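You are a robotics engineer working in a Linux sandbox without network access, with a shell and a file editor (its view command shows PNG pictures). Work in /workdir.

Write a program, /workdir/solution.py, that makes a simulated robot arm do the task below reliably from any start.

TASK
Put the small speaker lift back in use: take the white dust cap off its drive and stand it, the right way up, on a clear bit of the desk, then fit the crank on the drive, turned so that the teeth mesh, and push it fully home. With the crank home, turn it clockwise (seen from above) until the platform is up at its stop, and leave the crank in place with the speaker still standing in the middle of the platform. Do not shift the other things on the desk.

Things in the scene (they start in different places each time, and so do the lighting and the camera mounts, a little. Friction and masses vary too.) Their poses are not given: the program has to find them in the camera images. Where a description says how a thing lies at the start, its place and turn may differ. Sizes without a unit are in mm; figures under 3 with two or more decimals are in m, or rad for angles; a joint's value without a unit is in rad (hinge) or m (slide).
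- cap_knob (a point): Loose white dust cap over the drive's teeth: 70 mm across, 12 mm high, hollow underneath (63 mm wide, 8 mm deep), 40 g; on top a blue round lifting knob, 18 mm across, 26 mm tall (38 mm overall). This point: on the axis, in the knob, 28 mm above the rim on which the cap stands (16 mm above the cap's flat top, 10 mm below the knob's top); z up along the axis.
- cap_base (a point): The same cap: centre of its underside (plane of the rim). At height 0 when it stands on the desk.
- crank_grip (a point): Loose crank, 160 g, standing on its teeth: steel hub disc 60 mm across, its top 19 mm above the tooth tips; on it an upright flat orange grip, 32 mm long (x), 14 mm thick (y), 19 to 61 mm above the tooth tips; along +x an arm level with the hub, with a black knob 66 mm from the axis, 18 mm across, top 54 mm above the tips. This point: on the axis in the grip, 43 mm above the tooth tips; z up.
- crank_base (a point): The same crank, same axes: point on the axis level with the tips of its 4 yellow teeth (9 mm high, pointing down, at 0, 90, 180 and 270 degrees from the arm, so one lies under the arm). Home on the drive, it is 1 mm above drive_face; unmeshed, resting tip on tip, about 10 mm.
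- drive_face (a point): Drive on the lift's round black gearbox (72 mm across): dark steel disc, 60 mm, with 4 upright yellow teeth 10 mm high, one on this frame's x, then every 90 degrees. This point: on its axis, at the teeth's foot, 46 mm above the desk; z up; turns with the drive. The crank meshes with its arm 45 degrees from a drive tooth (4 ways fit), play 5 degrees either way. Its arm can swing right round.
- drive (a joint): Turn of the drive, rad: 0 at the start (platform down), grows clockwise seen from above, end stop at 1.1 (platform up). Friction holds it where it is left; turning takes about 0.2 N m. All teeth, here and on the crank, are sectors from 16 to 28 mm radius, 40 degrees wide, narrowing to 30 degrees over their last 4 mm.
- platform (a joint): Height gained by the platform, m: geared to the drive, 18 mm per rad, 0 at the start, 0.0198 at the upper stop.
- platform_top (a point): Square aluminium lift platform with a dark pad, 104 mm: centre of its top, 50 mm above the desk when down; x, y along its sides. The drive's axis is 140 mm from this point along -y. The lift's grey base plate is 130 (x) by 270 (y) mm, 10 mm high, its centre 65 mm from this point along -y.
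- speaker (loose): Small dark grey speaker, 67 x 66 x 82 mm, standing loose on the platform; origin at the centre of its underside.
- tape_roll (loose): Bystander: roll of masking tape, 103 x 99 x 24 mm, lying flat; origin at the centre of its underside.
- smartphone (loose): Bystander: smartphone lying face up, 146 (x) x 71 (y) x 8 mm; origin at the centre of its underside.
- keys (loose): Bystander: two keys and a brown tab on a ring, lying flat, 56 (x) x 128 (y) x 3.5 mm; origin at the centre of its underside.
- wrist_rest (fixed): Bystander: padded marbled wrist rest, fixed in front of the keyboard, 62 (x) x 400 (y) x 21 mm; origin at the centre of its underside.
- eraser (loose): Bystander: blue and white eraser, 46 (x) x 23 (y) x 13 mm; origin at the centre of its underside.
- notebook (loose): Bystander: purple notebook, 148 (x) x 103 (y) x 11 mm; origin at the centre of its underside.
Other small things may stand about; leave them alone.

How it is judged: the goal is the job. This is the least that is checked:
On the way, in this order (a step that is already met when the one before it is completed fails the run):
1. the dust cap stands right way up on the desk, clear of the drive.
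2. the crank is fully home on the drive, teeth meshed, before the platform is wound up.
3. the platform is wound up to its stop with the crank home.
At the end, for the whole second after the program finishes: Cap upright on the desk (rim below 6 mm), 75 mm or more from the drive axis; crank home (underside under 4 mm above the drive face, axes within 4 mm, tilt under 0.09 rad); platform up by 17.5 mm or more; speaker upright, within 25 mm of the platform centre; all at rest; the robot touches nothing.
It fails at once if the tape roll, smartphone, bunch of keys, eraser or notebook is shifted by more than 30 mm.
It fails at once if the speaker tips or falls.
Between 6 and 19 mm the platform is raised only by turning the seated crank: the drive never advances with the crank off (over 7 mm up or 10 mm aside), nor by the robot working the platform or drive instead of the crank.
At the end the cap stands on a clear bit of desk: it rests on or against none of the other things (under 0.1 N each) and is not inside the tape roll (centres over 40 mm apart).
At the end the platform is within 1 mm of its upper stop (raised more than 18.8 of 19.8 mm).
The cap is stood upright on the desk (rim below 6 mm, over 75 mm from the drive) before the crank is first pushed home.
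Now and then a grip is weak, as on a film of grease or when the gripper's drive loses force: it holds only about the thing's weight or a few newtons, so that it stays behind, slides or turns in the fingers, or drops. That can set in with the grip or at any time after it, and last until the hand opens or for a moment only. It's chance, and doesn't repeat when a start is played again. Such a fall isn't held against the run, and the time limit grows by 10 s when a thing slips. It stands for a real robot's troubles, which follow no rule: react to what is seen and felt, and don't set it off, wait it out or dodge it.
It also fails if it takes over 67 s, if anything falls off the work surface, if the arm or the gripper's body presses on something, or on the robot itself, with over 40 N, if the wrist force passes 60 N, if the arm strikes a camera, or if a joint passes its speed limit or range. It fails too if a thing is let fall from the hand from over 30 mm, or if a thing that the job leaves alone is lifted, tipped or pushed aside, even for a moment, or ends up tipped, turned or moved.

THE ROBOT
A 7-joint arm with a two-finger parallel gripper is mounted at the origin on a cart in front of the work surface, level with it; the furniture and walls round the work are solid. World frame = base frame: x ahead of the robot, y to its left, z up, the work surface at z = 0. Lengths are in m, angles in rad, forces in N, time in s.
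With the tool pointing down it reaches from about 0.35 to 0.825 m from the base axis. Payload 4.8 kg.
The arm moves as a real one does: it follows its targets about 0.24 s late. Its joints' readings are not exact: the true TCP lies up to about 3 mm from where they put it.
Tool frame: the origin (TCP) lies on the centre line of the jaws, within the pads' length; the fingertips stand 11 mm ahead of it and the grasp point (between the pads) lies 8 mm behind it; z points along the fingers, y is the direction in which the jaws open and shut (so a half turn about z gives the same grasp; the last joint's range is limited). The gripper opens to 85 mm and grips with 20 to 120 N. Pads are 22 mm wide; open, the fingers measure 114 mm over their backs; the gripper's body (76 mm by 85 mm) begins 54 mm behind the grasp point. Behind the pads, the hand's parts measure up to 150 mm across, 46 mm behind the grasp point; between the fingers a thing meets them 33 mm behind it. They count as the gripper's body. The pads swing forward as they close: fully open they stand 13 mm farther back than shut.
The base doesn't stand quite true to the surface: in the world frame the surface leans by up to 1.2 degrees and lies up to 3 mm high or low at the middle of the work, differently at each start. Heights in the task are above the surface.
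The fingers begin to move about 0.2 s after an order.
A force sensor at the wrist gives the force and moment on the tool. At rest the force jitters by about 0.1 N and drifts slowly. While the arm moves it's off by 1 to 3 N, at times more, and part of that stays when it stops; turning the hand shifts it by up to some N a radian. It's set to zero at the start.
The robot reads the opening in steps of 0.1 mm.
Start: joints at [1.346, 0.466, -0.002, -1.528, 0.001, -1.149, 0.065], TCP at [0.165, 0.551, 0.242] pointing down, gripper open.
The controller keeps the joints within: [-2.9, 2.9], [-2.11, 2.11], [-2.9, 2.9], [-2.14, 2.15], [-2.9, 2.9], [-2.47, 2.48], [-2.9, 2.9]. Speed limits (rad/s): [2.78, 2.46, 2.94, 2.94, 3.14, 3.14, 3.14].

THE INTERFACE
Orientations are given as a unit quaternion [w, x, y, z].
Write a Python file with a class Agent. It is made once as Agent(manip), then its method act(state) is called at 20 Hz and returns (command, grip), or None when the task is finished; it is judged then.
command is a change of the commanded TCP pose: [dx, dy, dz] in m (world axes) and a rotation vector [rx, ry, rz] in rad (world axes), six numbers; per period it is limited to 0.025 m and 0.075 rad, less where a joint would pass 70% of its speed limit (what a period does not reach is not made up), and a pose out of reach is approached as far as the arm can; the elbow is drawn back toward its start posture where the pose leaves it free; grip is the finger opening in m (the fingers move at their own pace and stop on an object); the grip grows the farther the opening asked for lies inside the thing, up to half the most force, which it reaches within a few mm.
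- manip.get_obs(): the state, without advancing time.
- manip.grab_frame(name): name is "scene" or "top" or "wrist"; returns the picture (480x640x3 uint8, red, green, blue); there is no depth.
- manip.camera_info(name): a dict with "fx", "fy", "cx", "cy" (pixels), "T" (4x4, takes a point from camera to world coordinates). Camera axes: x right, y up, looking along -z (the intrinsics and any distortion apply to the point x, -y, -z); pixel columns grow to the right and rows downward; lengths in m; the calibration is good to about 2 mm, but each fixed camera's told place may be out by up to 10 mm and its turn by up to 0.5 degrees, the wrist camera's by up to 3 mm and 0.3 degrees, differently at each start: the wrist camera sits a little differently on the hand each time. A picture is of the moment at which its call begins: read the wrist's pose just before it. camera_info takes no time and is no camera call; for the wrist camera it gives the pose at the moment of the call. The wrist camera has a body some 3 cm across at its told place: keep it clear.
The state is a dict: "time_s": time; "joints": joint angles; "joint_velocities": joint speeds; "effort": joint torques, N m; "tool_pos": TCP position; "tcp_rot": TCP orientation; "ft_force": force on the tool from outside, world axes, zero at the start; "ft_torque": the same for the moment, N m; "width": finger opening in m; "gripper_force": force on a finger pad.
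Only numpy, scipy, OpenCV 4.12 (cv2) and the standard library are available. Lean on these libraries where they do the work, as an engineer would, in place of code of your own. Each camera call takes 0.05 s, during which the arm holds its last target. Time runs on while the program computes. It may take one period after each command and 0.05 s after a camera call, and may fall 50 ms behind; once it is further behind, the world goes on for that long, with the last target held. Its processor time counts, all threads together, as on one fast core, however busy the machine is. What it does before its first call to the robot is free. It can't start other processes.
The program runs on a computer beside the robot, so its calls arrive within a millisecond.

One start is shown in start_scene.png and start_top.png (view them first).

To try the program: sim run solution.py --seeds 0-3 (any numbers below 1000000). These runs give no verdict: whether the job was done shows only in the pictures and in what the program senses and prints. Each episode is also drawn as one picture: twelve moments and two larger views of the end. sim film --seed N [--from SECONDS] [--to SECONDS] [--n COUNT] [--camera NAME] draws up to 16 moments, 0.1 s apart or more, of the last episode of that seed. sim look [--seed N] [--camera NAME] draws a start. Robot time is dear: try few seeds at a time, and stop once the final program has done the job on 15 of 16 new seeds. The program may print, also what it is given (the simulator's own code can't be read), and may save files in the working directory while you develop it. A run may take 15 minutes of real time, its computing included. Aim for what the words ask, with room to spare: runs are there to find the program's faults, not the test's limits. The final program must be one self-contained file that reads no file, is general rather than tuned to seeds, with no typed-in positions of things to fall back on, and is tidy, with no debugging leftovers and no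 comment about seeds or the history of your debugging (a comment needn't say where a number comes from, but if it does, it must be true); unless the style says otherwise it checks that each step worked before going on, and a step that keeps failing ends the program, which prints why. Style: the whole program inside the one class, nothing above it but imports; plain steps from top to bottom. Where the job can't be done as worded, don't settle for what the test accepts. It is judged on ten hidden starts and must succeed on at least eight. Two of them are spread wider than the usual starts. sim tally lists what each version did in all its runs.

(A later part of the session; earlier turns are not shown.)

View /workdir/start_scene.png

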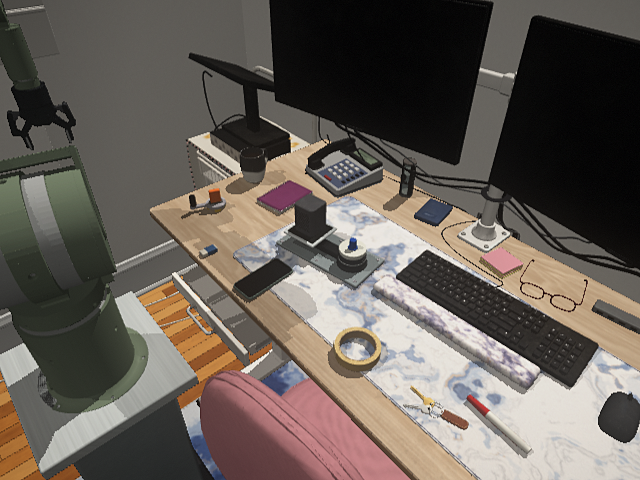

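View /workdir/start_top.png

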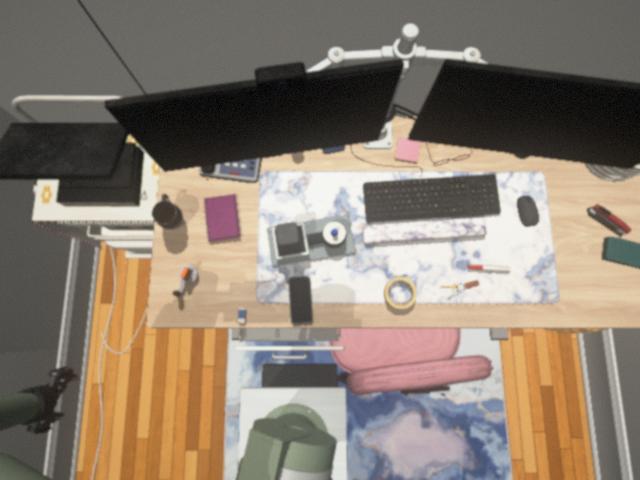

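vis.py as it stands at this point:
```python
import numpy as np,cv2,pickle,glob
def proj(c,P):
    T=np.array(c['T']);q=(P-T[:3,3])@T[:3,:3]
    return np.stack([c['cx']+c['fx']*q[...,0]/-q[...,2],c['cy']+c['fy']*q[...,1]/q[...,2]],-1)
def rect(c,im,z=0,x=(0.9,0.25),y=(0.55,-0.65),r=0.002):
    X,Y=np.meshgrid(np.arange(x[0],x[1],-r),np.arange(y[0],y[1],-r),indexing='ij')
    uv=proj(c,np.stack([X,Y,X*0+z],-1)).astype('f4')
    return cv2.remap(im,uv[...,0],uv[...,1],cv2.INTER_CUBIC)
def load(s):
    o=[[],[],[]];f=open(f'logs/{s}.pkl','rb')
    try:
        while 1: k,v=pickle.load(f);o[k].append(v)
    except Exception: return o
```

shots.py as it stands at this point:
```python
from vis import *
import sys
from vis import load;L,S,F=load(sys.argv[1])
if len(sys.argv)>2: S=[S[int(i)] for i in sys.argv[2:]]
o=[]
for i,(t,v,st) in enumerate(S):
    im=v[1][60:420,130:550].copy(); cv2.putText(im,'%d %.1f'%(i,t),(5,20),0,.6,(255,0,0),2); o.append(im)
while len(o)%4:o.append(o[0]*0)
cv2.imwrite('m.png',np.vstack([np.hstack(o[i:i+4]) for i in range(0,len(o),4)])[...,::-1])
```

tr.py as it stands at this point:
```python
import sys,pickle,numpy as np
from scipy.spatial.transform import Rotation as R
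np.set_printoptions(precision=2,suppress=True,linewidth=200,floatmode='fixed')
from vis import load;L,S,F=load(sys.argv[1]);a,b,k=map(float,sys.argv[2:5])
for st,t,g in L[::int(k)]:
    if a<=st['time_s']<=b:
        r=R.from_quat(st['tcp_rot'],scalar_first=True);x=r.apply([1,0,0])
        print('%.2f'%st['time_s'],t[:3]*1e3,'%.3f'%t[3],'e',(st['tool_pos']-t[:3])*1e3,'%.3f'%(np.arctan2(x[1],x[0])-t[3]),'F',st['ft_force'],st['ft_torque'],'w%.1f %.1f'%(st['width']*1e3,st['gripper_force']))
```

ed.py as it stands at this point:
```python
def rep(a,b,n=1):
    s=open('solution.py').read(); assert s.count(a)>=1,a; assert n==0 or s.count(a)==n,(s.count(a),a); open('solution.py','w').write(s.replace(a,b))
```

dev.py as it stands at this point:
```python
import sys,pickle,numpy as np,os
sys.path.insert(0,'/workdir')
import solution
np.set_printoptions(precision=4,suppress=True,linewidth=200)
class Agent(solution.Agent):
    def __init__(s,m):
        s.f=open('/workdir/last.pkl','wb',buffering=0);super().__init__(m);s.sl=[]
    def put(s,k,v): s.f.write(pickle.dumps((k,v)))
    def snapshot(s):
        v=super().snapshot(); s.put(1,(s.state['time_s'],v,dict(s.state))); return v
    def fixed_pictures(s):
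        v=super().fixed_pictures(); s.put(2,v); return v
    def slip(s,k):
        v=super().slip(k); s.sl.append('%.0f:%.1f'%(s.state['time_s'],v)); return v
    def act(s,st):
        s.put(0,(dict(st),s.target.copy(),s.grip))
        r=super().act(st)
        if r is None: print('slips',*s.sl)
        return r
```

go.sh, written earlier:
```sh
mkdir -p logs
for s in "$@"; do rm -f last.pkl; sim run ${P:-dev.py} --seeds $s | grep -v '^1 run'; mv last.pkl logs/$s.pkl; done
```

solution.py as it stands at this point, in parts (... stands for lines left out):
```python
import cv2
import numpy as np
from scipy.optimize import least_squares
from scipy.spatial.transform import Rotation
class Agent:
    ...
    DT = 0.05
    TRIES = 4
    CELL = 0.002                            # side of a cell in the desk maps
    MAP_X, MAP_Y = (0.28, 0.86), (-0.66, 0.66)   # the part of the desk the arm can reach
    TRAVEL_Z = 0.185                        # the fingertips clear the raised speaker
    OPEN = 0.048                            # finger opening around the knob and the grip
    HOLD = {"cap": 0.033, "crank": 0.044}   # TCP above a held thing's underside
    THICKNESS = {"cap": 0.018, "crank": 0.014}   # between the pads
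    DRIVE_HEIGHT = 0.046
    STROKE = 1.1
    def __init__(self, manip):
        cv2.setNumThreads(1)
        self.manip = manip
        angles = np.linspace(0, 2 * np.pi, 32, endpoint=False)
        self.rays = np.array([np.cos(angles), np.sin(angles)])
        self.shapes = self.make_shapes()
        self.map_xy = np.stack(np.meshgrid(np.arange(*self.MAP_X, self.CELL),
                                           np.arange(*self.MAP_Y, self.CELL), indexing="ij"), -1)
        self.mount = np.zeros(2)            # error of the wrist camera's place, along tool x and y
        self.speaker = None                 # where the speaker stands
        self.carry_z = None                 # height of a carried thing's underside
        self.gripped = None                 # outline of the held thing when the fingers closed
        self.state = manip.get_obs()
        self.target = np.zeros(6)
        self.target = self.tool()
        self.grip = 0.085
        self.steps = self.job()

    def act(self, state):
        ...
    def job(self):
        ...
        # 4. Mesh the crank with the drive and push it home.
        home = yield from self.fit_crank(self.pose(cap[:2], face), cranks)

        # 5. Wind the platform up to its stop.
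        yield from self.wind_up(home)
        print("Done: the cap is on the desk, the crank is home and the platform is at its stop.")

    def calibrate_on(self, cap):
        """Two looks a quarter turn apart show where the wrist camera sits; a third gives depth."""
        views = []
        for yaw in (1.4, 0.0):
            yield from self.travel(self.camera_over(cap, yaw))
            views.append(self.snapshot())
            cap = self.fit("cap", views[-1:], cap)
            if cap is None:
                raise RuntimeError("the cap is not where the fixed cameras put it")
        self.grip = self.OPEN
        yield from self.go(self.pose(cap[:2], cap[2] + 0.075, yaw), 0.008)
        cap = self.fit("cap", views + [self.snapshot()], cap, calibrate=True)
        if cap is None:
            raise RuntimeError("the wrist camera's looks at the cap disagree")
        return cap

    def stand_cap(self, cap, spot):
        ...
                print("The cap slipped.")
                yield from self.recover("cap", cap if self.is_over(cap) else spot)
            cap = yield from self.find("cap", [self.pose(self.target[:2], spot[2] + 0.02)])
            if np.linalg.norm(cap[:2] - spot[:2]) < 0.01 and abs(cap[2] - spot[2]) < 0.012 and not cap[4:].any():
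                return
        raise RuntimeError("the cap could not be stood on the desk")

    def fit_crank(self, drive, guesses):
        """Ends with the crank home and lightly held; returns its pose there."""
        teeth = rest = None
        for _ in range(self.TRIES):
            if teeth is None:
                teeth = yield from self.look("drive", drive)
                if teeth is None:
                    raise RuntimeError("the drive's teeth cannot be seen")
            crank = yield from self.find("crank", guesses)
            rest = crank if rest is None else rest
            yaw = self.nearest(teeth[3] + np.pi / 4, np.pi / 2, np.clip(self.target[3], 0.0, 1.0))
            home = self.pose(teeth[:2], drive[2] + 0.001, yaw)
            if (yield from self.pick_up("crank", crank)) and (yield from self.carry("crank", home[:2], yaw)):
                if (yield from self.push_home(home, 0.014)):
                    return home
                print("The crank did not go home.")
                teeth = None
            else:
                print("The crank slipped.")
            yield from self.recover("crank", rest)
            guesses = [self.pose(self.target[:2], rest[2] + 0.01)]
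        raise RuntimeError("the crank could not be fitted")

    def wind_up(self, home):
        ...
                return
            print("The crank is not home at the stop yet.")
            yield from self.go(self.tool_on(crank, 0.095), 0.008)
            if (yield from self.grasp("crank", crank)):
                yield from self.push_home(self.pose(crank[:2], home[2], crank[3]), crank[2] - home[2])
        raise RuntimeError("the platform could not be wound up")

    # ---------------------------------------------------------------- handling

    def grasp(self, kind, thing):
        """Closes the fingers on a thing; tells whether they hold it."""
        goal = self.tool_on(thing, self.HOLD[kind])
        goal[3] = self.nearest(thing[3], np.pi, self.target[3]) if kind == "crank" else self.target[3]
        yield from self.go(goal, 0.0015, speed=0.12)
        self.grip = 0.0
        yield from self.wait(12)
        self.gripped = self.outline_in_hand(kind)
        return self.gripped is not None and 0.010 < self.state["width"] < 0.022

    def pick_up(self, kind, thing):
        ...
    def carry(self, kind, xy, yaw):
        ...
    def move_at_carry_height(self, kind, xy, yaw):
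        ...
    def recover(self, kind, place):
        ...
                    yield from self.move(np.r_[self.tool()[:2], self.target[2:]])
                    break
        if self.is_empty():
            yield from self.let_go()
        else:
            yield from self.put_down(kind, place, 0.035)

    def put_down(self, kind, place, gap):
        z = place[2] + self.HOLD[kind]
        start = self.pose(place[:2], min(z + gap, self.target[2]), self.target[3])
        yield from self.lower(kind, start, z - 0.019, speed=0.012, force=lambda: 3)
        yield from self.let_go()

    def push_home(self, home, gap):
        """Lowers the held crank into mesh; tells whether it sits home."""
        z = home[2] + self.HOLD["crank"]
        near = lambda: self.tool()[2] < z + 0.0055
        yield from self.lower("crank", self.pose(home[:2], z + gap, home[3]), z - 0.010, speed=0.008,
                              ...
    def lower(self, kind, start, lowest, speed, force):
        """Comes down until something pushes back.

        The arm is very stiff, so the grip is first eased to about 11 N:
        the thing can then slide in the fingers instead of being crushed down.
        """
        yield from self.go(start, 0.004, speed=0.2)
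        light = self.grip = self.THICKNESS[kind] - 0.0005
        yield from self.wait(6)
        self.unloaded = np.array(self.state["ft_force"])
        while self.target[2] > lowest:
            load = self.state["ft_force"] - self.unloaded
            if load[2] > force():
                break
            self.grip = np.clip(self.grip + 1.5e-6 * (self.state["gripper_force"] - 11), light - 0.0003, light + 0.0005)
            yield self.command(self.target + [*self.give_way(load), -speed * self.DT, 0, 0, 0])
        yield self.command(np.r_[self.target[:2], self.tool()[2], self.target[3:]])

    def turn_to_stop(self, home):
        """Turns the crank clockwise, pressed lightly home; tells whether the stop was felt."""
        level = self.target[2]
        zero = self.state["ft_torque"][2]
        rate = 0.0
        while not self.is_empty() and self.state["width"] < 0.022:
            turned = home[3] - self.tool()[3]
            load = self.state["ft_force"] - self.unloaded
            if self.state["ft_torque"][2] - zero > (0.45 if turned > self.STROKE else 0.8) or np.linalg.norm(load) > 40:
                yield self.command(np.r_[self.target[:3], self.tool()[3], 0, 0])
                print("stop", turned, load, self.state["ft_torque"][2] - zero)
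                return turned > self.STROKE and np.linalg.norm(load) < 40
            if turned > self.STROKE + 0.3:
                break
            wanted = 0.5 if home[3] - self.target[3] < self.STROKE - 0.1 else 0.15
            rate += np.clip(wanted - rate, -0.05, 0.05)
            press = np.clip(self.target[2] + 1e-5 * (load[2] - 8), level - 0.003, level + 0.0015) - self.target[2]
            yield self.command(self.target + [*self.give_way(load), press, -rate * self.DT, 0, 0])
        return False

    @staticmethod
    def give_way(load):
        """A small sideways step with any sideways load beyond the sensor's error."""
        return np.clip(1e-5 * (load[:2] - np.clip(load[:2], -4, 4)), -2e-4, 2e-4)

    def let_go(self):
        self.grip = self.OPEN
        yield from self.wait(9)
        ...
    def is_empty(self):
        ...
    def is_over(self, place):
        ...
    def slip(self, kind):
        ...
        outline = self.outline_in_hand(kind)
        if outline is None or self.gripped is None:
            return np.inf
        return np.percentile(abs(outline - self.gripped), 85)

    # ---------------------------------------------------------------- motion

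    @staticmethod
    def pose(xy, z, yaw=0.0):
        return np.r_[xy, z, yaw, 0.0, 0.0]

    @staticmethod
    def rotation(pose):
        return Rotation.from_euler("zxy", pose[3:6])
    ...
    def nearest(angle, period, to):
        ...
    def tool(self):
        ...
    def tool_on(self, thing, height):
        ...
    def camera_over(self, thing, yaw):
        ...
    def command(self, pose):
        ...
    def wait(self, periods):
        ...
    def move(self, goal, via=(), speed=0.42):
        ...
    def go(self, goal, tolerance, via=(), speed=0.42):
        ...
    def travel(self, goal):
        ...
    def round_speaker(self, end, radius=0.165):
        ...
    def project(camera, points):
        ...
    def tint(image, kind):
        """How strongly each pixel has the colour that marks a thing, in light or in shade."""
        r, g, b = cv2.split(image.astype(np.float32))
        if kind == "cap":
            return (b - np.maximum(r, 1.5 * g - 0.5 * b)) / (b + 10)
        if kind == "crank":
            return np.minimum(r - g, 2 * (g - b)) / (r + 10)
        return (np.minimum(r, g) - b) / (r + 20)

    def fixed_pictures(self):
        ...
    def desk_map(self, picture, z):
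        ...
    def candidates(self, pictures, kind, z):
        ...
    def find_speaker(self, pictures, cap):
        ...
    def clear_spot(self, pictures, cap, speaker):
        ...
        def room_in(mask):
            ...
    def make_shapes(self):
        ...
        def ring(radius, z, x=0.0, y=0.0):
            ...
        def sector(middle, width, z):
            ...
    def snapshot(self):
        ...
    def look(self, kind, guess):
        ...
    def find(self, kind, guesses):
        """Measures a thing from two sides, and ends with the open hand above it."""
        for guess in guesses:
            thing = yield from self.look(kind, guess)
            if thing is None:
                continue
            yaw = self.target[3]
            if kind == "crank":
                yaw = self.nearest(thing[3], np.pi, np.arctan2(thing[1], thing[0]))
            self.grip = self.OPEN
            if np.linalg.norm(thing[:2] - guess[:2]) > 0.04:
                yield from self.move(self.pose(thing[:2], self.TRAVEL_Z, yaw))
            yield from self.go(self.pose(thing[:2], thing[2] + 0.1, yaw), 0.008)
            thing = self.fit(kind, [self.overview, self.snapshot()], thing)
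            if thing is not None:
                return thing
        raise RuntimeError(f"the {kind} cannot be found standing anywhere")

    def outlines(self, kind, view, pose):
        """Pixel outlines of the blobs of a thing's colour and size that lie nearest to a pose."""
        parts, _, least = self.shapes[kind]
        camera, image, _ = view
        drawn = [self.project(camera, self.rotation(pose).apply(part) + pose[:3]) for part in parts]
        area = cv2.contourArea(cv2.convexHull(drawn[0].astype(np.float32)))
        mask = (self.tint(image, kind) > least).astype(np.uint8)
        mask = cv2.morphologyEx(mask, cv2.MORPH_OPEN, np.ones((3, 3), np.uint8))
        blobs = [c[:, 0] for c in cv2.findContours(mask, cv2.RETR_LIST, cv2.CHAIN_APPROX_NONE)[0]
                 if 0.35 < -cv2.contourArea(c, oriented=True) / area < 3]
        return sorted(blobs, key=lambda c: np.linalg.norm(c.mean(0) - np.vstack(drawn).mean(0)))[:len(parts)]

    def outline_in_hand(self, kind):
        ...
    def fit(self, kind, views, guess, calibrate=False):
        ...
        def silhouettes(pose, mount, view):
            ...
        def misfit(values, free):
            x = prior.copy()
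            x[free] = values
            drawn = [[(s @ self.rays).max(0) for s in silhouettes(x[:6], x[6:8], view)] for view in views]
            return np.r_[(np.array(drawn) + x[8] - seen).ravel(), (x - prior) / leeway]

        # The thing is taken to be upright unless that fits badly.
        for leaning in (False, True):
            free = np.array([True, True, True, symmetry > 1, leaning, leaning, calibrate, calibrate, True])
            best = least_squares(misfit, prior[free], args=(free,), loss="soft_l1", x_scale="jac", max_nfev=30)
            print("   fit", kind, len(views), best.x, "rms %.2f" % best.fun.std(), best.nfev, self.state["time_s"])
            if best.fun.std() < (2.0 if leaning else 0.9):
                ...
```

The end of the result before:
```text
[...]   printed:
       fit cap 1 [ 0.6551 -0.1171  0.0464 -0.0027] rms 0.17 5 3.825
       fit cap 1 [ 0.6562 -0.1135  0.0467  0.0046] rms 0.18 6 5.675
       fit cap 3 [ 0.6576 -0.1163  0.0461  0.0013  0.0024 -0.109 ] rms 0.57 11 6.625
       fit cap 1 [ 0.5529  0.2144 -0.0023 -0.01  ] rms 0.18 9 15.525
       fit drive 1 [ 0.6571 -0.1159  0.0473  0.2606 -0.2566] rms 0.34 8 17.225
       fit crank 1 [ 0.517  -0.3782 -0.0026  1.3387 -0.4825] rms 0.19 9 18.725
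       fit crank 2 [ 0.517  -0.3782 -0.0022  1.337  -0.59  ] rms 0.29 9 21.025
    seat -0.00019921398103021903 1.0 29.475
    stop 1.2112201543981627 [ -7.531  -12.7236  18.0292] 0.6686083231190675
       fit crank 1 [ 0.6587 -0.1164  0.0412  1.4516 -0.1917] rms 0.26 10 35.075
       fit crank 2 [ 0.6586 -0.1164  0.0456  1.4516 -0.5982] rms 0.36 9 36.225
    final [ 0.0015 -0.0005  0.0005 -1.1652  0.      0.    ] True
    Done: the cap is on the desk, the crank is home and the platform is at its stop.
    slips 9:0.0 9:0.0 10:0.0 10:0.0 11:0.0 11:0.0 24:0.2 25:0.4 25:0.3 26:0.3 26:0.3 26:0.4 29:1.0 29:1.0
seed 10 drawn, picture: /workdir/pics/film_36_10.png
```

```bash
cd /workdir; cat > pk.py <<'E'
from vis import *
import sys
for s in sys.argv[1:]:
    L,S,F=load(s);f=np.array([np.linalg.norm(l[0]['ft_force']) for l in L]);t=np.array([l[0]['time_s'] for l in L]);o=[]
    while f.max()>20:
        i=f.argmax();o.append((round(t[i],2),int(f[i])));f[abs(t-t[i])<1.2]=0
    print(s,*['%s:%s'%x for x in sorted(o)])
E
python3 pk.py 3 5 6 10; python3 shots.py 6 3 4 5 6 7 8 9 10; python3 tr.py 6 9.5 18 3; python3 tr.py 3 30.8 35.4 2
```

View /workdir/m.png

```text
3 23.62:22 34.98:48
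5 13.97:22 22.92:28 28.97:23 32.67:39
6 27.07:22 37.32:47
10 33.22:44
9.52 [ 531.88 -103.38  120.39] 0.000 e [45.27 -7.81  0.11] 0.001 F [ 0.43 -1.42 -0.36] [-0.05 -0.02  0.03] w15.2 58.5
9.67 [497.50 -72.86 120.39] 0.000 e [ 54.18 -34.46   0.93] -0.001 F [ 1.35 -1.47 -0.75] [-0.07 -0.04  0.03] w15.2 58.5
9.87 [472.21 -25.14 120.39] 0.000 e [ 35.38 -53.02   1.39] -0.002 F [-0.35 -0.28 -1.12] [-0.02  0.03  0.03] w15.2 58.5
10.02 [460.92  32.74 120.39] 0.000 e [ 25.11 -76.88   3.62] -0.000 F [-0.21 -1.44 -0.04] [-0.08  0.01  0.03] w17.8 2.2
10.17 [451.86  93.38 120.39] 0.000 e [ 20.00 -90.52   3.44] -0.002 F [ 1.05 -0.85  0.49] [-0.04 -0.00  0.04] w14.4 58.6
10.37 [450.36 106.28 120.39] 0.000 e [  7.70 -31.87   2.78] -0.002 F [-0.89  1.06 -1.20] [0.08 0.02 0.03] w14.4 58.6
10.52 [457.05  73.93 120.39] 0.000 e [-3.68 24.13  2.10] 0.007 F [ 0.16  1.19 -0.37] [0.12 0.03 0.04] w14.4 58.6
10.67 [464.68  37.03 120.39] 0.000 e [-8.94 49.43  1.90] 0.010 F [ 0.18 -0.64 -0.82] [0.05 0.00 0.01] w14.4 58.6
10.82 [467.98  21.05 120.39] 0.000 e [-7.67 34.68  1.91] 0.007 F [ 0.89 -1.53 -0.64] [-0.04 -0.02  0.03] w14.4 58.6
10.97 [467.98  21.05 130.39] 0.000 e [-5.17  9.42 -8.85] -0.001 F [-0.19 -2.31 -0.34] [-0.09  0.02  0.02] w14.4 58.6
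11.12 [467.98  21.05 140.39] 0.000 e [ -2.80   2.40 -15.38] -0.001 F [ 0.46 -1.08 -0.21] [-0.05 -0.01  0.02] w14.4 58.6
11.27 [466.35  30.95 140.39] 0.000 e [ 0.45 -8.12 -7.68] 0.000 F [ 0.30 -1.30 -0.35] [-0.02 -0.02  0.02] w14.4 58.6
11.42 [461.65  59.55 140.39] 0.000 e [  6.03 -33.06  -0.64] -0.006 F [ 0.08 -1.23 -0.21] [-0.10 -0.00  0.02] w14.4 58.6
11.57 [454.40 103.63 140.39] 0.000 e [ 12.49 -57.04   2.33] -0.011 F [ 0.38 -1.85  0.16] [-0.08 -0.02  0.03] w14.4 58.6
11.72 [445.42 158.25 140.39] 0.000 e [ 17.38 -76.16   2.95] -0.015 F [ 2.27 -1.30  0.31] [-0.08 -0.02  0.03] w14.4 58.6
11.87 [435.71 217.28 140.39] 0.000 e [ 16.38 -87.68   2.47] -0.013 F [ 1.84 -1.04 -0.11] [-0.06  0.01  0.03] w14.4 58.6
12.02 [426.37 274.09 140.39] 0.000 e [ 16.83 -89.02   5.02] -0.011 F [-0.31 -1.97  0.55] [-0.04 -0.01  0.03] w14.4 58.6
12.17 [418.44 322.31 140.39] 0.000 e [ 16.17 -80.02   5.92] -0.009 F [ 0.89 -0.03  0.63] [-0.02  0.00  0.03] w14.4 58.6
12.32 [412.81 356.52 140.39] 0.000 e [ 12.55 -62.66   4.93] -0.006 F [ 1.48 -0.63  0.24] [-0.01  0.00  0.03] w14.4 58.6
12.47 [410.12 372.89 140.39] 0.000 e [  7.73 -38.11   4.02] -0.005 F [ 1.08  0.08 -0.76] [0.01 0.00 0.03] w14.4 58.6
12.62 [409.94 374.00 140.39] 0.000 e [  3.22 -13.68   3.33] -0.003 F [ 0.89 -1.51  0.01] [0.03 0.02 0.04] w14.4 58.6
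12.77 [409.94 374.00 140.39] 0.000 e [ 1.42 -4.16  2.16] -0.002 F [ 0.26 -1.02 -0.32] [-0.01 -0.00  0.04] w14.4 58.6
12.92 [409.94 374.00 139.22] 0.000 e [ 1.03 -2.02  2.87] -0.003 F [ 0.28 -0.87 -0.17] [-0.03 -0.01  0.04] w14.4 58.6
13.07 [409.94 374.00 123.14] 0.000 e [ 0.63 -1.02 18.24] -0.002 F [ 0.83 -1.41 -0.42] [-0.02 -0.01  0.04] w14.4 58.6
13.22 [409.94 374.00  96.96] 0.000 e [ 3.32  2.87 37.51] -0.001 F [ 0.82 -0.59  0.08] [-0.05  0.00  0.02] w14.4 58.6
13.37 [409.94 374.00  76.02] 0.000 e [ 4.19  3.93 37.07] -0.000 F [ 0.06 -1.29 -0.06] [-0.01 -0.01  0.01] w14.4 58.6
13.52 [409.94 374.00  71.39] 0.000 e [ 0.77 -0.11 15.12] -0.000 F [ 0.10  0.16 -1.88] [-0.04  0.01  0.03] w14.4 58.6
13.67 [409.94 374.00  71.39] 0.000 e [-0.44 -1.64  1.57] 0.002 F [ 0.42 -1.10 -1.02] [-0.04  0.01  0.02] w14.4 58.6
13.82 [409.94 374.00  71.39] 0.000 e [0.20 0.01 0.44] 0.003 F [ 0.42 -0.63  0.21] [-0.02 -0.00  0.02] w14.4 58.6
13.97 [409.94 374.00  71.39] 0.000 e [-0.45  1.16  0.13] 0.003 F [ 0.32 -1.10 -0.58] [-0.03 -0.01  0.03] w14.4 58.6
14.12 [409.94 374.00  70.79] 0.000 e [-0.87  1.60  0.59] 0.003 F [ 0.27 -0.93 -0.12] [-0.02 -0.01  0.02] w17.5 4.6
14.27 [409.94 374.00  68.99] 0.000 e [-0.34  1.27  2.51] 0.002 F [ 0.32 -1.04 -0.35] [-0.03 -0.01  0.04] w17.5 4.6
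14.42 [409.94 374.00  67.19] 0.000 e [0.65 1.26 4.44] 0.000 F [ 0.10 -0.58 -0.36] [-0.03 -0.01  0.02] w17.5 4.6
14.57 [409.94 374.00  65.39] 0.000 e [1.26 1.83 6.18] 0.000 F [ 0.35 -0.80 -0.13] [-0.02  0.00  0.03] w17.5 4.6
14.72 [409.94 374.00  63.59] 0.000 e [0.84 1.25 6.13] 0.000 F [ 0.67 -0.89 -0.12] [-0.03 -0.01  0.03] w17.5 4.7
14.87 [409.94 374.00  61.79] 0.000 e [0.37 0.68 4.24] -0.000 F [ 0.07 -0.89 -0.08] [-0.03  0.01  0.02] w17.5 5.0
15.02 [409.94 374.00  59.99] 0.000 e [0.15 0.42 3.08] -0.000 F [ 0.14 -0.84 -0.15] [-0.03 -0.00  0.03] w17.5 5.3
15.17 [409.94 374.00  58.19] 0.000 e [0.37 0.63 3.38] -0.000 F [ 0.47 -0.66 -0.11] [-0.03 -0.01  0.03] w17.4 5.6
15.32 [409.94 374.00  56.39] 0.000 e [-0.05  0.18  3.49] -0.000 F [ 0.49 -0.92 -0.17] [-0.04 -0.00  0.04] w17.4 5.8
15.47 [409.94 374.00  54.59] 0.000 e [0.11 0.34 3.53] -0.000 F [ 0.26 -0.74 -0.31] [-0.02 -0.01  0.03] w17.4 6.1
15.62 [409.94 374.00  52.79] 0.000 e [0.23 0.48 3.42] -0.000 F [ 0.32 -0.72 -0.27] [-0.03  0.00  0.03] w17.4 6.3
15.77 [409.94 374.00  50.99] 0.000 e [0.43 0.69 3.50] -0.000 F [ 0.43 -0.92 -0.39] [-0.02 -0.01  0.03] w17.4 6.5
15.92 [409.94 374.00  49.19] 0.000 e [0.01 0.24 3.33] -0.000 F [ 0.39 -0.81 -0.38] [-0.03  0.00  0.03] w17.4 6.8
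16.07 [409.94 374.00  47.39] 0.000 e [-0.06  0.16  3.30] -0.000 F [ 0.05 -0.61 -0.18] [-0.03  0.00  0.02] w17.4 6.9
16.22 [409.94 374.00  45.59] 0.000 e [0.13 0.36 3.39] -0.000 F [ 0.24 -0.99  0.27] [-0.03  0.01  0.03] w17.4 6.9
16.37 [409.94 374.00  43.79] 0.000 e [0.31 0.56 3.48] -0.000 F [ 0.28 -0.91 -0.04] [-0.04  0.00  0.02] w17.4 6.9
16.52 [409.94 374.00  41.99] 0.000 e [0.49 0.75 3.60] -0.000 F [ 0.51 -0.76  0.15] [-0.03  0.00  0.04] w17.4 6.9
16.67 [409.94 374.00  45.02] 0.000 e [ 0.60  0.71 -0.83] 0.000 F [-0.25  0.91 18.92] [0.35 0.15 0.03] w17.4 8.5
16.82 [409.94 374.00  45.02] 0.000 e [ 0.58  0.68 -0.87] 0.001 F [ 1.33  2.47 13.97] [ 0.64 -0.17  0.04] w17.4 8.3
16.97 [409.94 374.00  45.02] 0.000 e [ 0.42  0.54 -0.95] 0.000 F [ 0.36 -0.96  0.31] [-0.02 -0.01  0.03] w38.1 0.0
17.12 [409.94 374.00  46.74] 0.000 e [ 0.30  0.55 -2.68] -0.000 F [ 0.54 -0.85  0.12] [-0.03 -0.00  0.03] w48.0 0.0
17.27 [409.94 374.00  69.86] 0.000 e [ -0.95  -0.81 -25.43] -0.000 F [ 0.09 -0.27 -0.16] [-0.01 -0.02  0.03] w48.0 0.0
17.42 [409.94 374.00 105.16] 0.000 e [ -5.14  -5.11 -50.63] -0.000 F [-0.18 -0.27 -1.57] [-0.02 -0.01  0.03] w48.0 0.0
17.57 [409.94 374.00 128.28] 0.000 e [ -5.28  -4.86 -44.50] -0.000 F [ 2.00 -1.11 -1.30] [-0.02 -0.02  0.03] w48.0 0.0
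17.72 [409.94 374.00 137.04] 0.000 e [ -2.50  -1.20 -22.08] -0.000 F [ 1.09 -0.85  0.70] [-0.02 -0.01  0.02] w48.0 0.0
17.87 [409.94 374.00 169.69] 0.000 e [ -2.13  -0.12 -37.91] -0.001 F [ 1.05 -0.91  0.01] [-0.01 -0.02  0.03] w53.8 0.0
30.88 [ 621.82 -127.32   88.90] 0.333 e [0.14 0.41 2.50] -0.000 F [ 0.30 -0.30 -1.61] [-0.00 -0.01 -0.00] w13.8 11.0
30.98 [ 621.82 -127.32   88.10] 0.333 e [0.14 0.41 2.50] -0.000 F [ 0.11 -0.17 -1.38] [-0.00 -0.02  0.01] w13.8 10.9
31.07 [ 621.82 -127.32   87.30] 0.333 e [0.15 0.41 2.50] -0.000 F [ 0.54 -0.33 -1.71] [ 0.00 -0.02 -0.00] w13.8 10.9
31.18 [ 621.82 -127.32   86.50] 0.333 e [0.11 0.38 2.64] 0.000 F [-2.73  1.11 10.52] [0.31 0.33 0.00] w13.8 12.4
31.38 [ 621.81 -127.32   89.23] 0.330 e [ 0.39  0.23 -0.09] 0.002 F [-1.56  0.08  4.02] [0.11 0.27 0.01] w13.8 11.3
31.48 [ 621.81 -127.32   89.15] 0.318 e [0.47 0.33 0.16] 0.014 F [ 0.10 -0.24 -1.89] [-0.01 -0.01 -0.00] w13.8 10.5
31.57 [ 621.81 -127.32   88.99] 0.295 e [0.62 0.47 0.65] 0.035 F [-0.01 -0.51 -1.82] [-0.02  0.04 -0.01] w13.8 10.4
31.68 [ 621.81 -127.32   88.84] 0.263 e [0.84 0.33 1.09] 0.054 F [ 0.33 -0.03 -1.87] [ 0.00 -0.01  0.00] w13.8 10.5
31.77 [ 621.81 -127.32   88.68] 0.220 e [0.93 0.25 1.14] 0.075 F [-1.27 -0.68 -1.38] [0.01 0.29 0.02] w13.8 10.5
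31.88 [ 621.81 -127.32   88.55] 0.170 e [0.74 0.05 0.89] 0.094 F [-3.74 -1.55 -0.36] [-0.33  0.91  0.15] w13.8 11.0
31.98 [ 621.79 -127.32   88.45] 0.120 e [ 0.69 -0.13  0.73] 0.105 F [-7.35 -0.58  7.97] [0.03 1.51 0.20] w13.8 12.4
32.08 [ 621.69 -127.32   88.51] 0.070 e [ 0.79 -0.14  0.65] 0.111 F [-7.39 -0.37  8.47] [0.10 1.48 0.21] w13.8 12.6
32.17 [ 621.61 -127.32   88.57] 0.020 e [ 0.93 -0.12  0.61] 0.114 F [-8.12 -0.34  8.41] [0.06 1.59 0.20] w13.8 12.5
32.27 [ 621.52 -127.32   88.61] -0.030 e [ 1.01 -0.13  0.56] 0.115 F [-6.95 -0.23  8.45] [0.07 1.52 0.20] w13.8 12.6
32.38 [ 621.45 -127.32   88.66] -0.080 e [ 1.08 -0.12  0.54] 0.115 F [-7.44 -0.99  7.41] [0.05 1.41 0.20] w13.8 12.5
32.48 [ 621.38 -127.32   88.69] -0.130 e [ 1.14 -0.11  0.52] 0.116 F [-6.35 -1.30  6.36] [0.03 1.30 0.21] w13.8 12.4
32.58 [ 621.33 -127.32   88.69] -0.180 e [ 1.18 -0.10  0.54] 0.116 F [-5.12 -1.28  5.32] [0.02 1.19 0.21] w13.8 12.3
32.67 [ 621.29 -127.32   88.68] -0.230 e [ 1.20 -0.09  0.56] 0.116 F [-4.82 -0.97  5.48] [0.01 1.13 0.21] w13.8 12.2
32.77 [ 621.27 -127.32   88.67] -0.280 e [ 1.21 -0.07  0.57] 0.116 F [-5.07 -0.66  5.50] [0.01 1.08 0.21] w13.8 12.2
32.88 [ 621.24 -127.32   88.66] -0.330 e [ 1.24 -0.06  0.58] 0.116 F [-5.37 -0.85  4.73] [0.01 1.06 0.21] w13.8 12.2
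32.98 [ 621.20 -127.32   88.64] -0.380 e [ 1.27 -0.05  0.61] 0.116 F [-5.18 -1.22  4.91] [0.04 1.03 0.21] w13.8 12.2
33.08 [ 621.17 -127.32   88.62] -0.430 e [ 1.30 -0.05  0.63] 0.116 F [-4.99 -0.51  5.17] [0.05 1.01 0.20] w13.8 12.2
33.17 [ 621.14 -127.32   88.61] -0.480 e [ 1.33 -0.03  0.64] 0.116 F [-5.26 -0.65  4.89] [0.05 0.99 0.21] w13.8 12.2
33.27 [ 621.11 -127.32   88.59] -0.530 e [ 1.35 -0.03  0.64] 0.116 F [-4.73 -0.63  5.52] [0.07 0.97 0.21] w13.8 12.2
33.38 [ 621.08 -127.32   88.59] -0.580 e [ 1.37 -0.01  0.65] 0.116 F [-5.00 -0.90  5.25] [0.08 0.96 0.20] w13.8 12.2
33.48 [ 621.06 -127.32   88.57] -0.630 e [ 1.39 -0.00  0.66] 0.116 F [-4.78 -0.42  5.56] [0.11 0.95 0.20] w13.8 12.2
33.58 [ 621.04 -127.32   88.57] -0.680 e [1.41 0.01 0.66] 0.116 F [-4.28 -0.71  5.56] [0.12 0.93 0.20] w13.8 12.2
33.67 [ 621.03 -127.32   88.56] -0.722 e [1.41 0.01 0.67] 0.109 F [-4.07  0.30  4.84] [0.13 0.91 0.21] w13.8 12.2
33.77 [ 621.02 -127.32   88.55] -0.755 e [1.43 0.02 0.67] 0.094 F [-4.04  0.08  5.93] [0.17 0.89 0.21] w13.8 12.2
33.88 [ 621.00 -127.32   88.55] -0.777 e [1.46 0.03 0.63] 0.075 F [-5.17  0.67  7.01] [0.20 0.93 0.20] w13.8 12.4
33.98 [ 620.98 -127.32   88.58] -0.792 e [1.50 0.02 0.60] 0.056 F [-5.05  0.32  7.52] [0.21 0.96 0.20] w13.8 12.4
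34.08 [ 620.95 -127.32   88.61] -0.807 e [1.53 0.03 0.56] 0.045 F [-4.62 -0.08  6.99] [0.18 0.95 0.20] w13.8 12.3
34.17 [ 620.92 -127.32   88.63] -0.822 e [1.55 0.03 0.53] 0.039 F [-4.86  0.05  6.91] [0.18 0.95 0.20] w13.8 12.3
34.27 [ 620.90 -127.32   88.66] -0.837 e [1.57 0.03 0.51] 0.036 F [-4.86  0.29  6.58] [0.19 0.94 0.19] w13.8 12.3
34.38 [ 620.88 -127.32   88.67] -0.852 e [1.60 0.04 0.50] 0.034 F [-5.22  0.23  6.58] [0.19 0.94 0.20] w13.8 12.2
34.48 [ 620.84 -127.32   88.68] -0.867 e [1.63 0.03 0.49] 0.033 F [-5.06  0.57  6.44] [0.20 0.93 0.19] w13.8 12.2
34.58 [ 620.82 -127.32   88.70] -0.882 e [1.66 0.07 0.47] 0.032 F [-5.46 -0.24  6.93] [0.15 1.08 0.26] w13.8 13.1
34.67 [ 620.75 -127.32   88.76] -0.897 e [1.83 0.51 0.31] 0.032 F [-11.52  -5.87  14.71] [-1.12  2.25  0.39] w13.8 18.0
34.77 [ 620.67 -127.34   88.85] -0.873 e [1.90 0.84 0.17] -0.008 F [-14.34  -8.88  19.44] [-1.77  2.79  0.54] w13.8 23.8
34.88 [ 620.67 -127.34   88.85] -0.873 e [1.98 0.77 0.06] -0.012 F [-19.89  -6.95  27.08] [-1.40  3.83  0.56] w13.8 25.5
34.98 [ 620.67 -127.34   88.85] -0.873 e [ 2.07  0.61 -0.17] -0.008 F [-25.16  -6.08  41.10] [-1.15  4.78  0.47] w13.8 25.7
35.08 [ 620.67 -127.34   88.85] -0.873 e [ 3.29  3.15 -0.92] -0.007 F [-0.58  0.01 -0.37] [ 0.02  0.01 -0.01] w27.3 0.0
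35.17 [ 620.67 -127.34   88.85] -0.873 e [ 3.63  3.23 -1.03] -0.002 F [ 0.06 -0.54 -0.09] [-0.00 -0.01 -0.00] w42.2 0.0
35.27 [ 620.67 -127.34   90.41] -0.873 e [ 1.69  2.47 -2.47] -0.000 F [-0.28 -0.36 -0.66] [-0.00  0.00 -0.00] w48.0 0.0
35.38 [ 620.67 -127.34  101.55] -0.873 e [  0.33   1.46 -12.43] -0.001 F [ 0.19 -0.47 -0.08] [-0.00  0.02  0.00] w48.0 0.0
```

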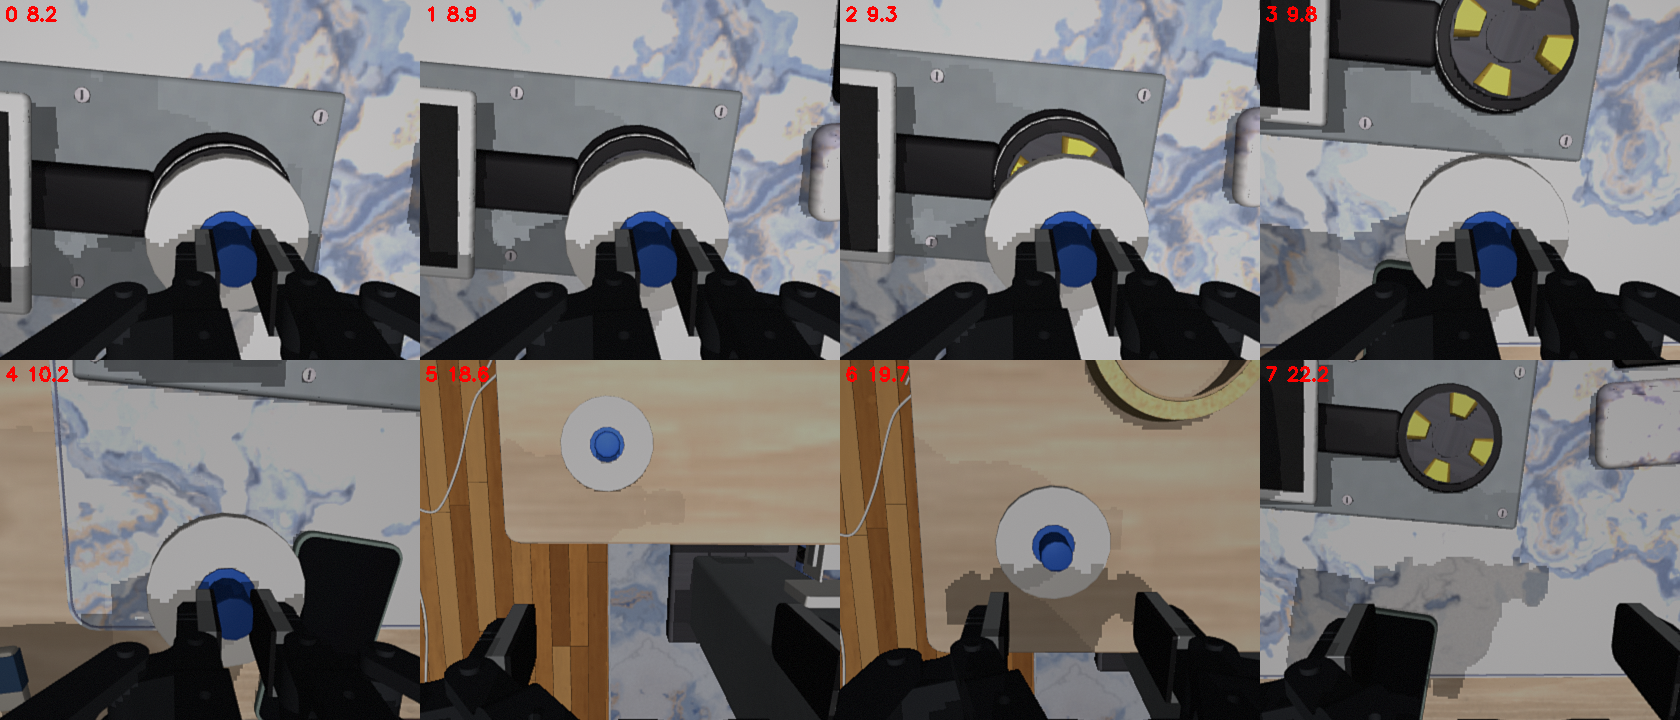

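```bash
cd /workdir; python3 - <<'E'
from ed import rep
s=open('solution.py').read()
a=s.index('        # 4. Mesh');b=s.index('    def calibrate_on')
s=s[:a]+'''        # 4. Measure the drive's teeth, then the crank.
        if not (yield from self.measure_drive(self.pose(cap[:2], face))):
            raise RuntimeError("the drive's teeth cannot be seen")
        down = self.home[3]
        crank = self.crank_rest = yield from self.find("crank", cranks)

        for _ in range(self.TRIES):
            # 5. Mesh the crank with the drive and push it home.
            yield from self.seat_crank(crank)

            # 6. Wind until the stop is felt, and let go.
            felt_stop = yield from self.turn_to_stop(down)
            self.home[3] = self.tool()[3]
            yield from self.let_go()

            # 7. Check by eye that the crank is home and has made the whole stroke.
            crank = yield from self.find("crank", [self.home])
            print("final", crank - self.home, self.turned(down, crank[3]), felt_stop)
            if felt_stop and self.is_home(crank) and self.turned(down, crank[3]) > self.STROKE - 0.02:
                print("Done: the cap is on the desk, the crank is home and the platform is at its stop.")
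                return
            print("The crank is not home at the stop yet.")
        raise RuntimeError("the platform could not be wound up")

'''+s[b:]
a=s.index('    def fit_crank');b=s.index('    # ---------------------------------------------------------------- handling')
s=s[:a]+'''    def measure_drive(self, drive):
        """Works out the crank's home pose from the drive's teeth; tells whether they were seen."""
        teeth = yield from self.look("drive", drive)
        if teeth is not None:
            self.home = self.pose(teeth[:2], drive[2] + 0.001, teeth[3] + np.pi / 4)
        return teeth is not None

    def seat_crank(self, crank):
        """Ends with the crank home on the drive and lightly held."""
        for _ in range(self.TRIES):
            if self.is_home(crank):
                held = yield from self.grasp("crank", crank)
                above = np.r_[self.target[:4], 0, 0]
            else:
                yaw = self.nearest(self.home[3], np.pi / 2, np.clip(self.target[3], 0.0, 1.0))
                held = (yield from self.pick_up("crank", crank)) and (yield from self.carry("crank", self.home[:2], yaw))
                above = self.pose(self.home[:2], self.home[2] + self.HOLD["crank"] + 0.014, yaw)
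            if held:
                yield from self.lower("crank", above, self.home[2] - 0.010, 0.008, lambda: 7 if self.is_down() else 16)
                print("seat", self.tool()[2] - self.home[2] - self.HOLD["crank"], self.state["time_s"])
                if self.is_down() and self.slip("crank") < 8:
                    return
            print("The crank slipped or did not go home.")
            in_mesh = self.is_over(self.home) and self.is_down()
            yield from (self.let_go() if in_mesh else self.recover("crank", self.crank_rest))
            left_at = self.home if self.is_over(self.home) else self.pose(self.target[:2], self.crank_rest[2] + 0.01)
            if held and not self.is_over(self.home):
                yield from self.measure_drive(self.home - [0, 0, 0.001, 0, 0, 0])
            crank = yield from self.find("crank", [left_at])
        raise RuntimeError("the crank could not be fitted")

    def turn_to_stop(self, down):
        """Turns the crank clockwise, pressed lightly home; tells whether the stop was felt."""
        start, already = self.target, self.turned(down, self.target[3])
        unloaded = self.state["ft_torque"][2]
        torques, rate = [], 0.0
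        while 0.008 < self.state["width"] < 0.022:
            ordered, turned = [already + start[3] - pose[3] for pose in (self.target, self.tool())]
            load = self.state["ft_force"] - self.unloaded
            torques.append(self.state["ft_torque"][2] - unloaded)
            if turned > self.STROKE and torques[-1] > max(np.median(torques[-20:]), 0.2) + 0.13:
                print("stop", turned, load, torques[-1])
                return True
            if ordered > self.STROKE + 0.35 or torques[-1] > 0.8 or np.linalg.norm(load) > 40:
                break
            rate += np.clip((0.45 if ordered < self.STROKE - 0.1 else 0.15) - rate, -0.05, 0.05)
            z = np.clip(self.target[2] + 1e-5 * (load[2] - 8), start[2] - 0.003, start[2] + 0.0015)
            yield self.command(self.pose(self.target[:2] + self.give_way(load), z, self.target[3] - rate * self.DT))
        return False

    def turned(self, down, yaw):
        """How far a meshed crank at this yaw has turned from its yaw with the platform down."""
        return self.nearest(down - yaw, np.pi / 2, self.STROKE / 2 + 0.03)

    def is_home(self, crank):
        return np.linalg.norm(crank[:2] - self.home[:2]) < 0.004 and crank[2] < self.home[2] + 0.0045 and not crank[4:].any()

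    def is_down(self):
        """Whether the hand is too low for the crank to be resting on the tooth tips."""
        return self.tool()[2] - self.HOLD["crank"] < self.home[2] + 0.0055

'''+s[b:]
a=s.index('    def put_down');b=s.index('    def lower')
s=s[:a]+'''    def put_down(self, kind, place, gap):
        start = self.pose(place[:2], min(place[2] + self.HOLD[kind] + gap, self.target[2]), self.target[3])
        yield from self.lower(kind, start, place[2] - 0.019, 0.012, lambda: 3)
        yield from self.let_go()

'''+s[b:]
a=s.rindex('    def turn_to_stop');b=s.index('    @staticmethod\n    def give_way')
s=s[:a]+s[b:]
open('solution.py','w').write(s)
rep('while self.target[2] > lowest:','while self.target[2] - self.HOLD[kind] > lowest and not self.is_empty():')
rep('''        self.grip = 0.0
        yield from self.wait(12)
''','''        self.grip = self.THICKNESS[kind]
        yield from self.wait(7)
        self.grip = 0.0
        yield from self.wait(7)
''')
rep('''            if kind == "crank":
                yaw = self.nearest(thing[3], np.pi, np.arctan2(thing[1], thing[0]))
            self.grip = self.OPEN
            if np.linalg.norm(thing[:2] - guess[:2]) > 0.04:
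''','''            to_speaker = self.speaker - thing[:2]
            if kind == "crank":
                yaw = self.nearest(thing[3], np.pi, np.arctan2(thing[1], thing[0]) + 0.4)
            elif np.linalg.norm(to_speaker) < 0.13:     # turn the hand's narrow side to it
                yaw = self.nearest(np.arctan2(to_speaker[1], to_speaker[0]), np.pi, 0.0)
            self.grip = self.OPEN
            if np.linalg.norm(to_speaker) < 0.2 and thing[2] < 0.035 or np.linalg.norm(thing[:2] - guess[:2]) > 0.04:
''')
rep('''        mask = (self.tint(image, kind) > least).astype(np.uint8)
        mask = cv2.morphologyEx(mask, cv2.MORPH_OPEN, np.ones((3, 3), np.uint8))
''','''        tint = self.tint(image, kind)
        mask = cv2.morphologyEx((tint > least).astype(np.uint8), cv2.MORPH_OPEN, np.ones((3, 3), np.uint8))
''')
rep('''        return sorted(blobs, key=lambda c: np.linalg.norm(c.mean(0) - np.vstack(drawn).mean(0)))[:len(parts)]
''','''
        def doubt(blob):
            inside = cv2.fillPoly(np.zeros_like(mask), [blob], 1)
            return np.linalg.norm(blob.mean(0) - np.vstack(drawn).mean(0)) / 1000 - cv2.mean(tint, inside)[0]

        return sorted(blobs, key=doubt)[:len(parts)]
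''')
rep("of the blobs of a thing's colour and size that lie nearest to a pose","of the blobs that best match a thing's colour, size and expected place")
rep('''            if best.fun.std() < (2.0 if leaning else 0.9):''','''            if best.fun.std() < (2.0 if leaning else 0.9) and -0.03 < best.x[2] < 0.09:''')
rep('''        self.gripped = None ''','''        self.home = None                    # the crank's pose when it is home on the drive
        self.crank_rest = None              # where the crank stood at first
        self.overview = None                # the last view from straight above a thing
        self.unloaded = None                # the wrist force just before a held thing touches down
        self.gripped = None ''')
E
cat > inj.py <<'E'
import sys;sys.path.insert(0,'/workdir')
import dev,json
class Agent(dev.Agent):
    """fault injection: (method, kind, delay, duration, extra opening)"""
    def __init__(s,m):
        s.spec=json.load(open('/workdir/inj.json'));s.faults=[];super().__init__(m)
    def trig(s,name,kind):
        for f in list(s.spec):
            if f[:2]==[name,kind]:
                s.spec.remove(f);t=s.state['time_s']+f[2];s.faults.append([t,t+f[3],s.THICKNESS[kind]+f[4]]);print('INJECT',f,t);break
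    def carry(s,k,*a): s.trig('carry',k);return super().carry(k,*a)
    def pick_up(s,k,*a): s.trig('pick',k);return super().pick_up(k,*a)
    def lower(s,k,*a): s.trig('lower',k);return super().lower(k,*a)
    def turn_to_stop(s,*a): s.trig('turn','crank');return super().turn_to_stop(*a)
    def act(s,st):
        r=super().act(st)
        if r is None: return r
        c,g=r
        for f in s.faults:
            if f[0]<=st['time_s']<f[1]: g=max(g,f[2])
        return c,g
E
bash go.sh 7 8 9 12 | grep -v fit; python3 pk.py 7 8 9 12
```

```text
seed 7: ran (37.22 s, 0.12 s of it while the program computed)
  peaks (forces smoothed over 0.04 s; joint_speed as a share of its limit): {'wrist_N': 36.05, 'joint_speed': 0.39}
  printed:
    seat -0.002075768943029757 29.4167
    stop 1.1820505967000805 [-11.0218 -14.3346  19.5342] 0.45965657118449804
    final [ 0.0004 -0.0005 -0.0024  0.0538  0.      0.    ] 1.128261849324491 True
    Done: the cap is on the desk, the crank is home and the platform is at its stop.
    slips 9:0.2 9:0.0 10:0.3 10:0.1 11:0.1 11:0.1 11:0.2 24:0.3 25:0.4 25:0.7 26:0.7 26:0.5 29:0.6
seed 7 drawn, picture: /workdir/pics/film_37_7.png
seed 8: ran (47.78 s, 0.13 s of it while the program computed)
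  peaks (forces smoothed over 0.04 s; joint_speed as a share of its limit): {'wrist_N': 22.23, 'joint_speed': 0.41}
  printed:
    seat 0.0016560526272208845 39.7333
    stop 1.2116786675365812 [-4.9673 -4.3246  6.9967] 0.44294875453461385
    final [ 0.0006  0.0002 -0.0006  0.0367  0.      0.    ] 1.174935897591595 True
    Done: the cap is on the desk, the crank is home and the platform is at its stop.
    slips 9:0.0 10:0.2 10:0.0 11:0.1 11:0.0 11:0.0 12:0.0 34:0.9 34:0.3 35:0.2 35:1.0 36:1.0 36:0.9 37:0.9 37:0.9 40:1.0
seed 8 drawn, picture: /workdir/pics/film_38_8.png
seed 9: ran (26.67 s, 0.17 s of it while the program computed)
  peaks (forces smoothed over 0.04 s; joint_speed as a share of its limit): {'wrist_N': 18.01, 'joint_speed': 0.38}
  printed:
    Stopped: the crank cannot be found standing anywhere
    slips 9:0.2 10:0.2 10:0.1 11:0.2 11:0.1 11:0.2 12:0.2
seed 9 drawn, picture: /workdir/pics/film_39_9.png
seed 12: ran (40.55 s, 0.15 s of it while the program computed)
  peaks (forces smoothed over 0.04 s; joint_speed as a share of its limit): {'wrist_N': 34.58, 'joint_speed': 0.39}
  printed:
    The cap slipped.
    seat -0.002255506349743544 32.75
    stop 1.1833861321623562 [-11.7806  -8.1905  19.9131] 0.4035540799182837
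    final [-0.0001  0.0008 -0.0025  0.0345  0.      0.    ] 1.14889313901645 True
    Done: the cap is on the desk, the crank is home and the platform is at its stop.
    slips 9:0.4 9:1.0 10:9.3 27:0.5 28:0.6 28:0.7 29:1.0 29:0.2 29:0.1 33:0.8
seed 12 drawn, picture: /workdir/pics/film_40_12.png
7 22.92:21 29.42:21 33.22:39
8 39.83:22
9
12 36.55:37
```

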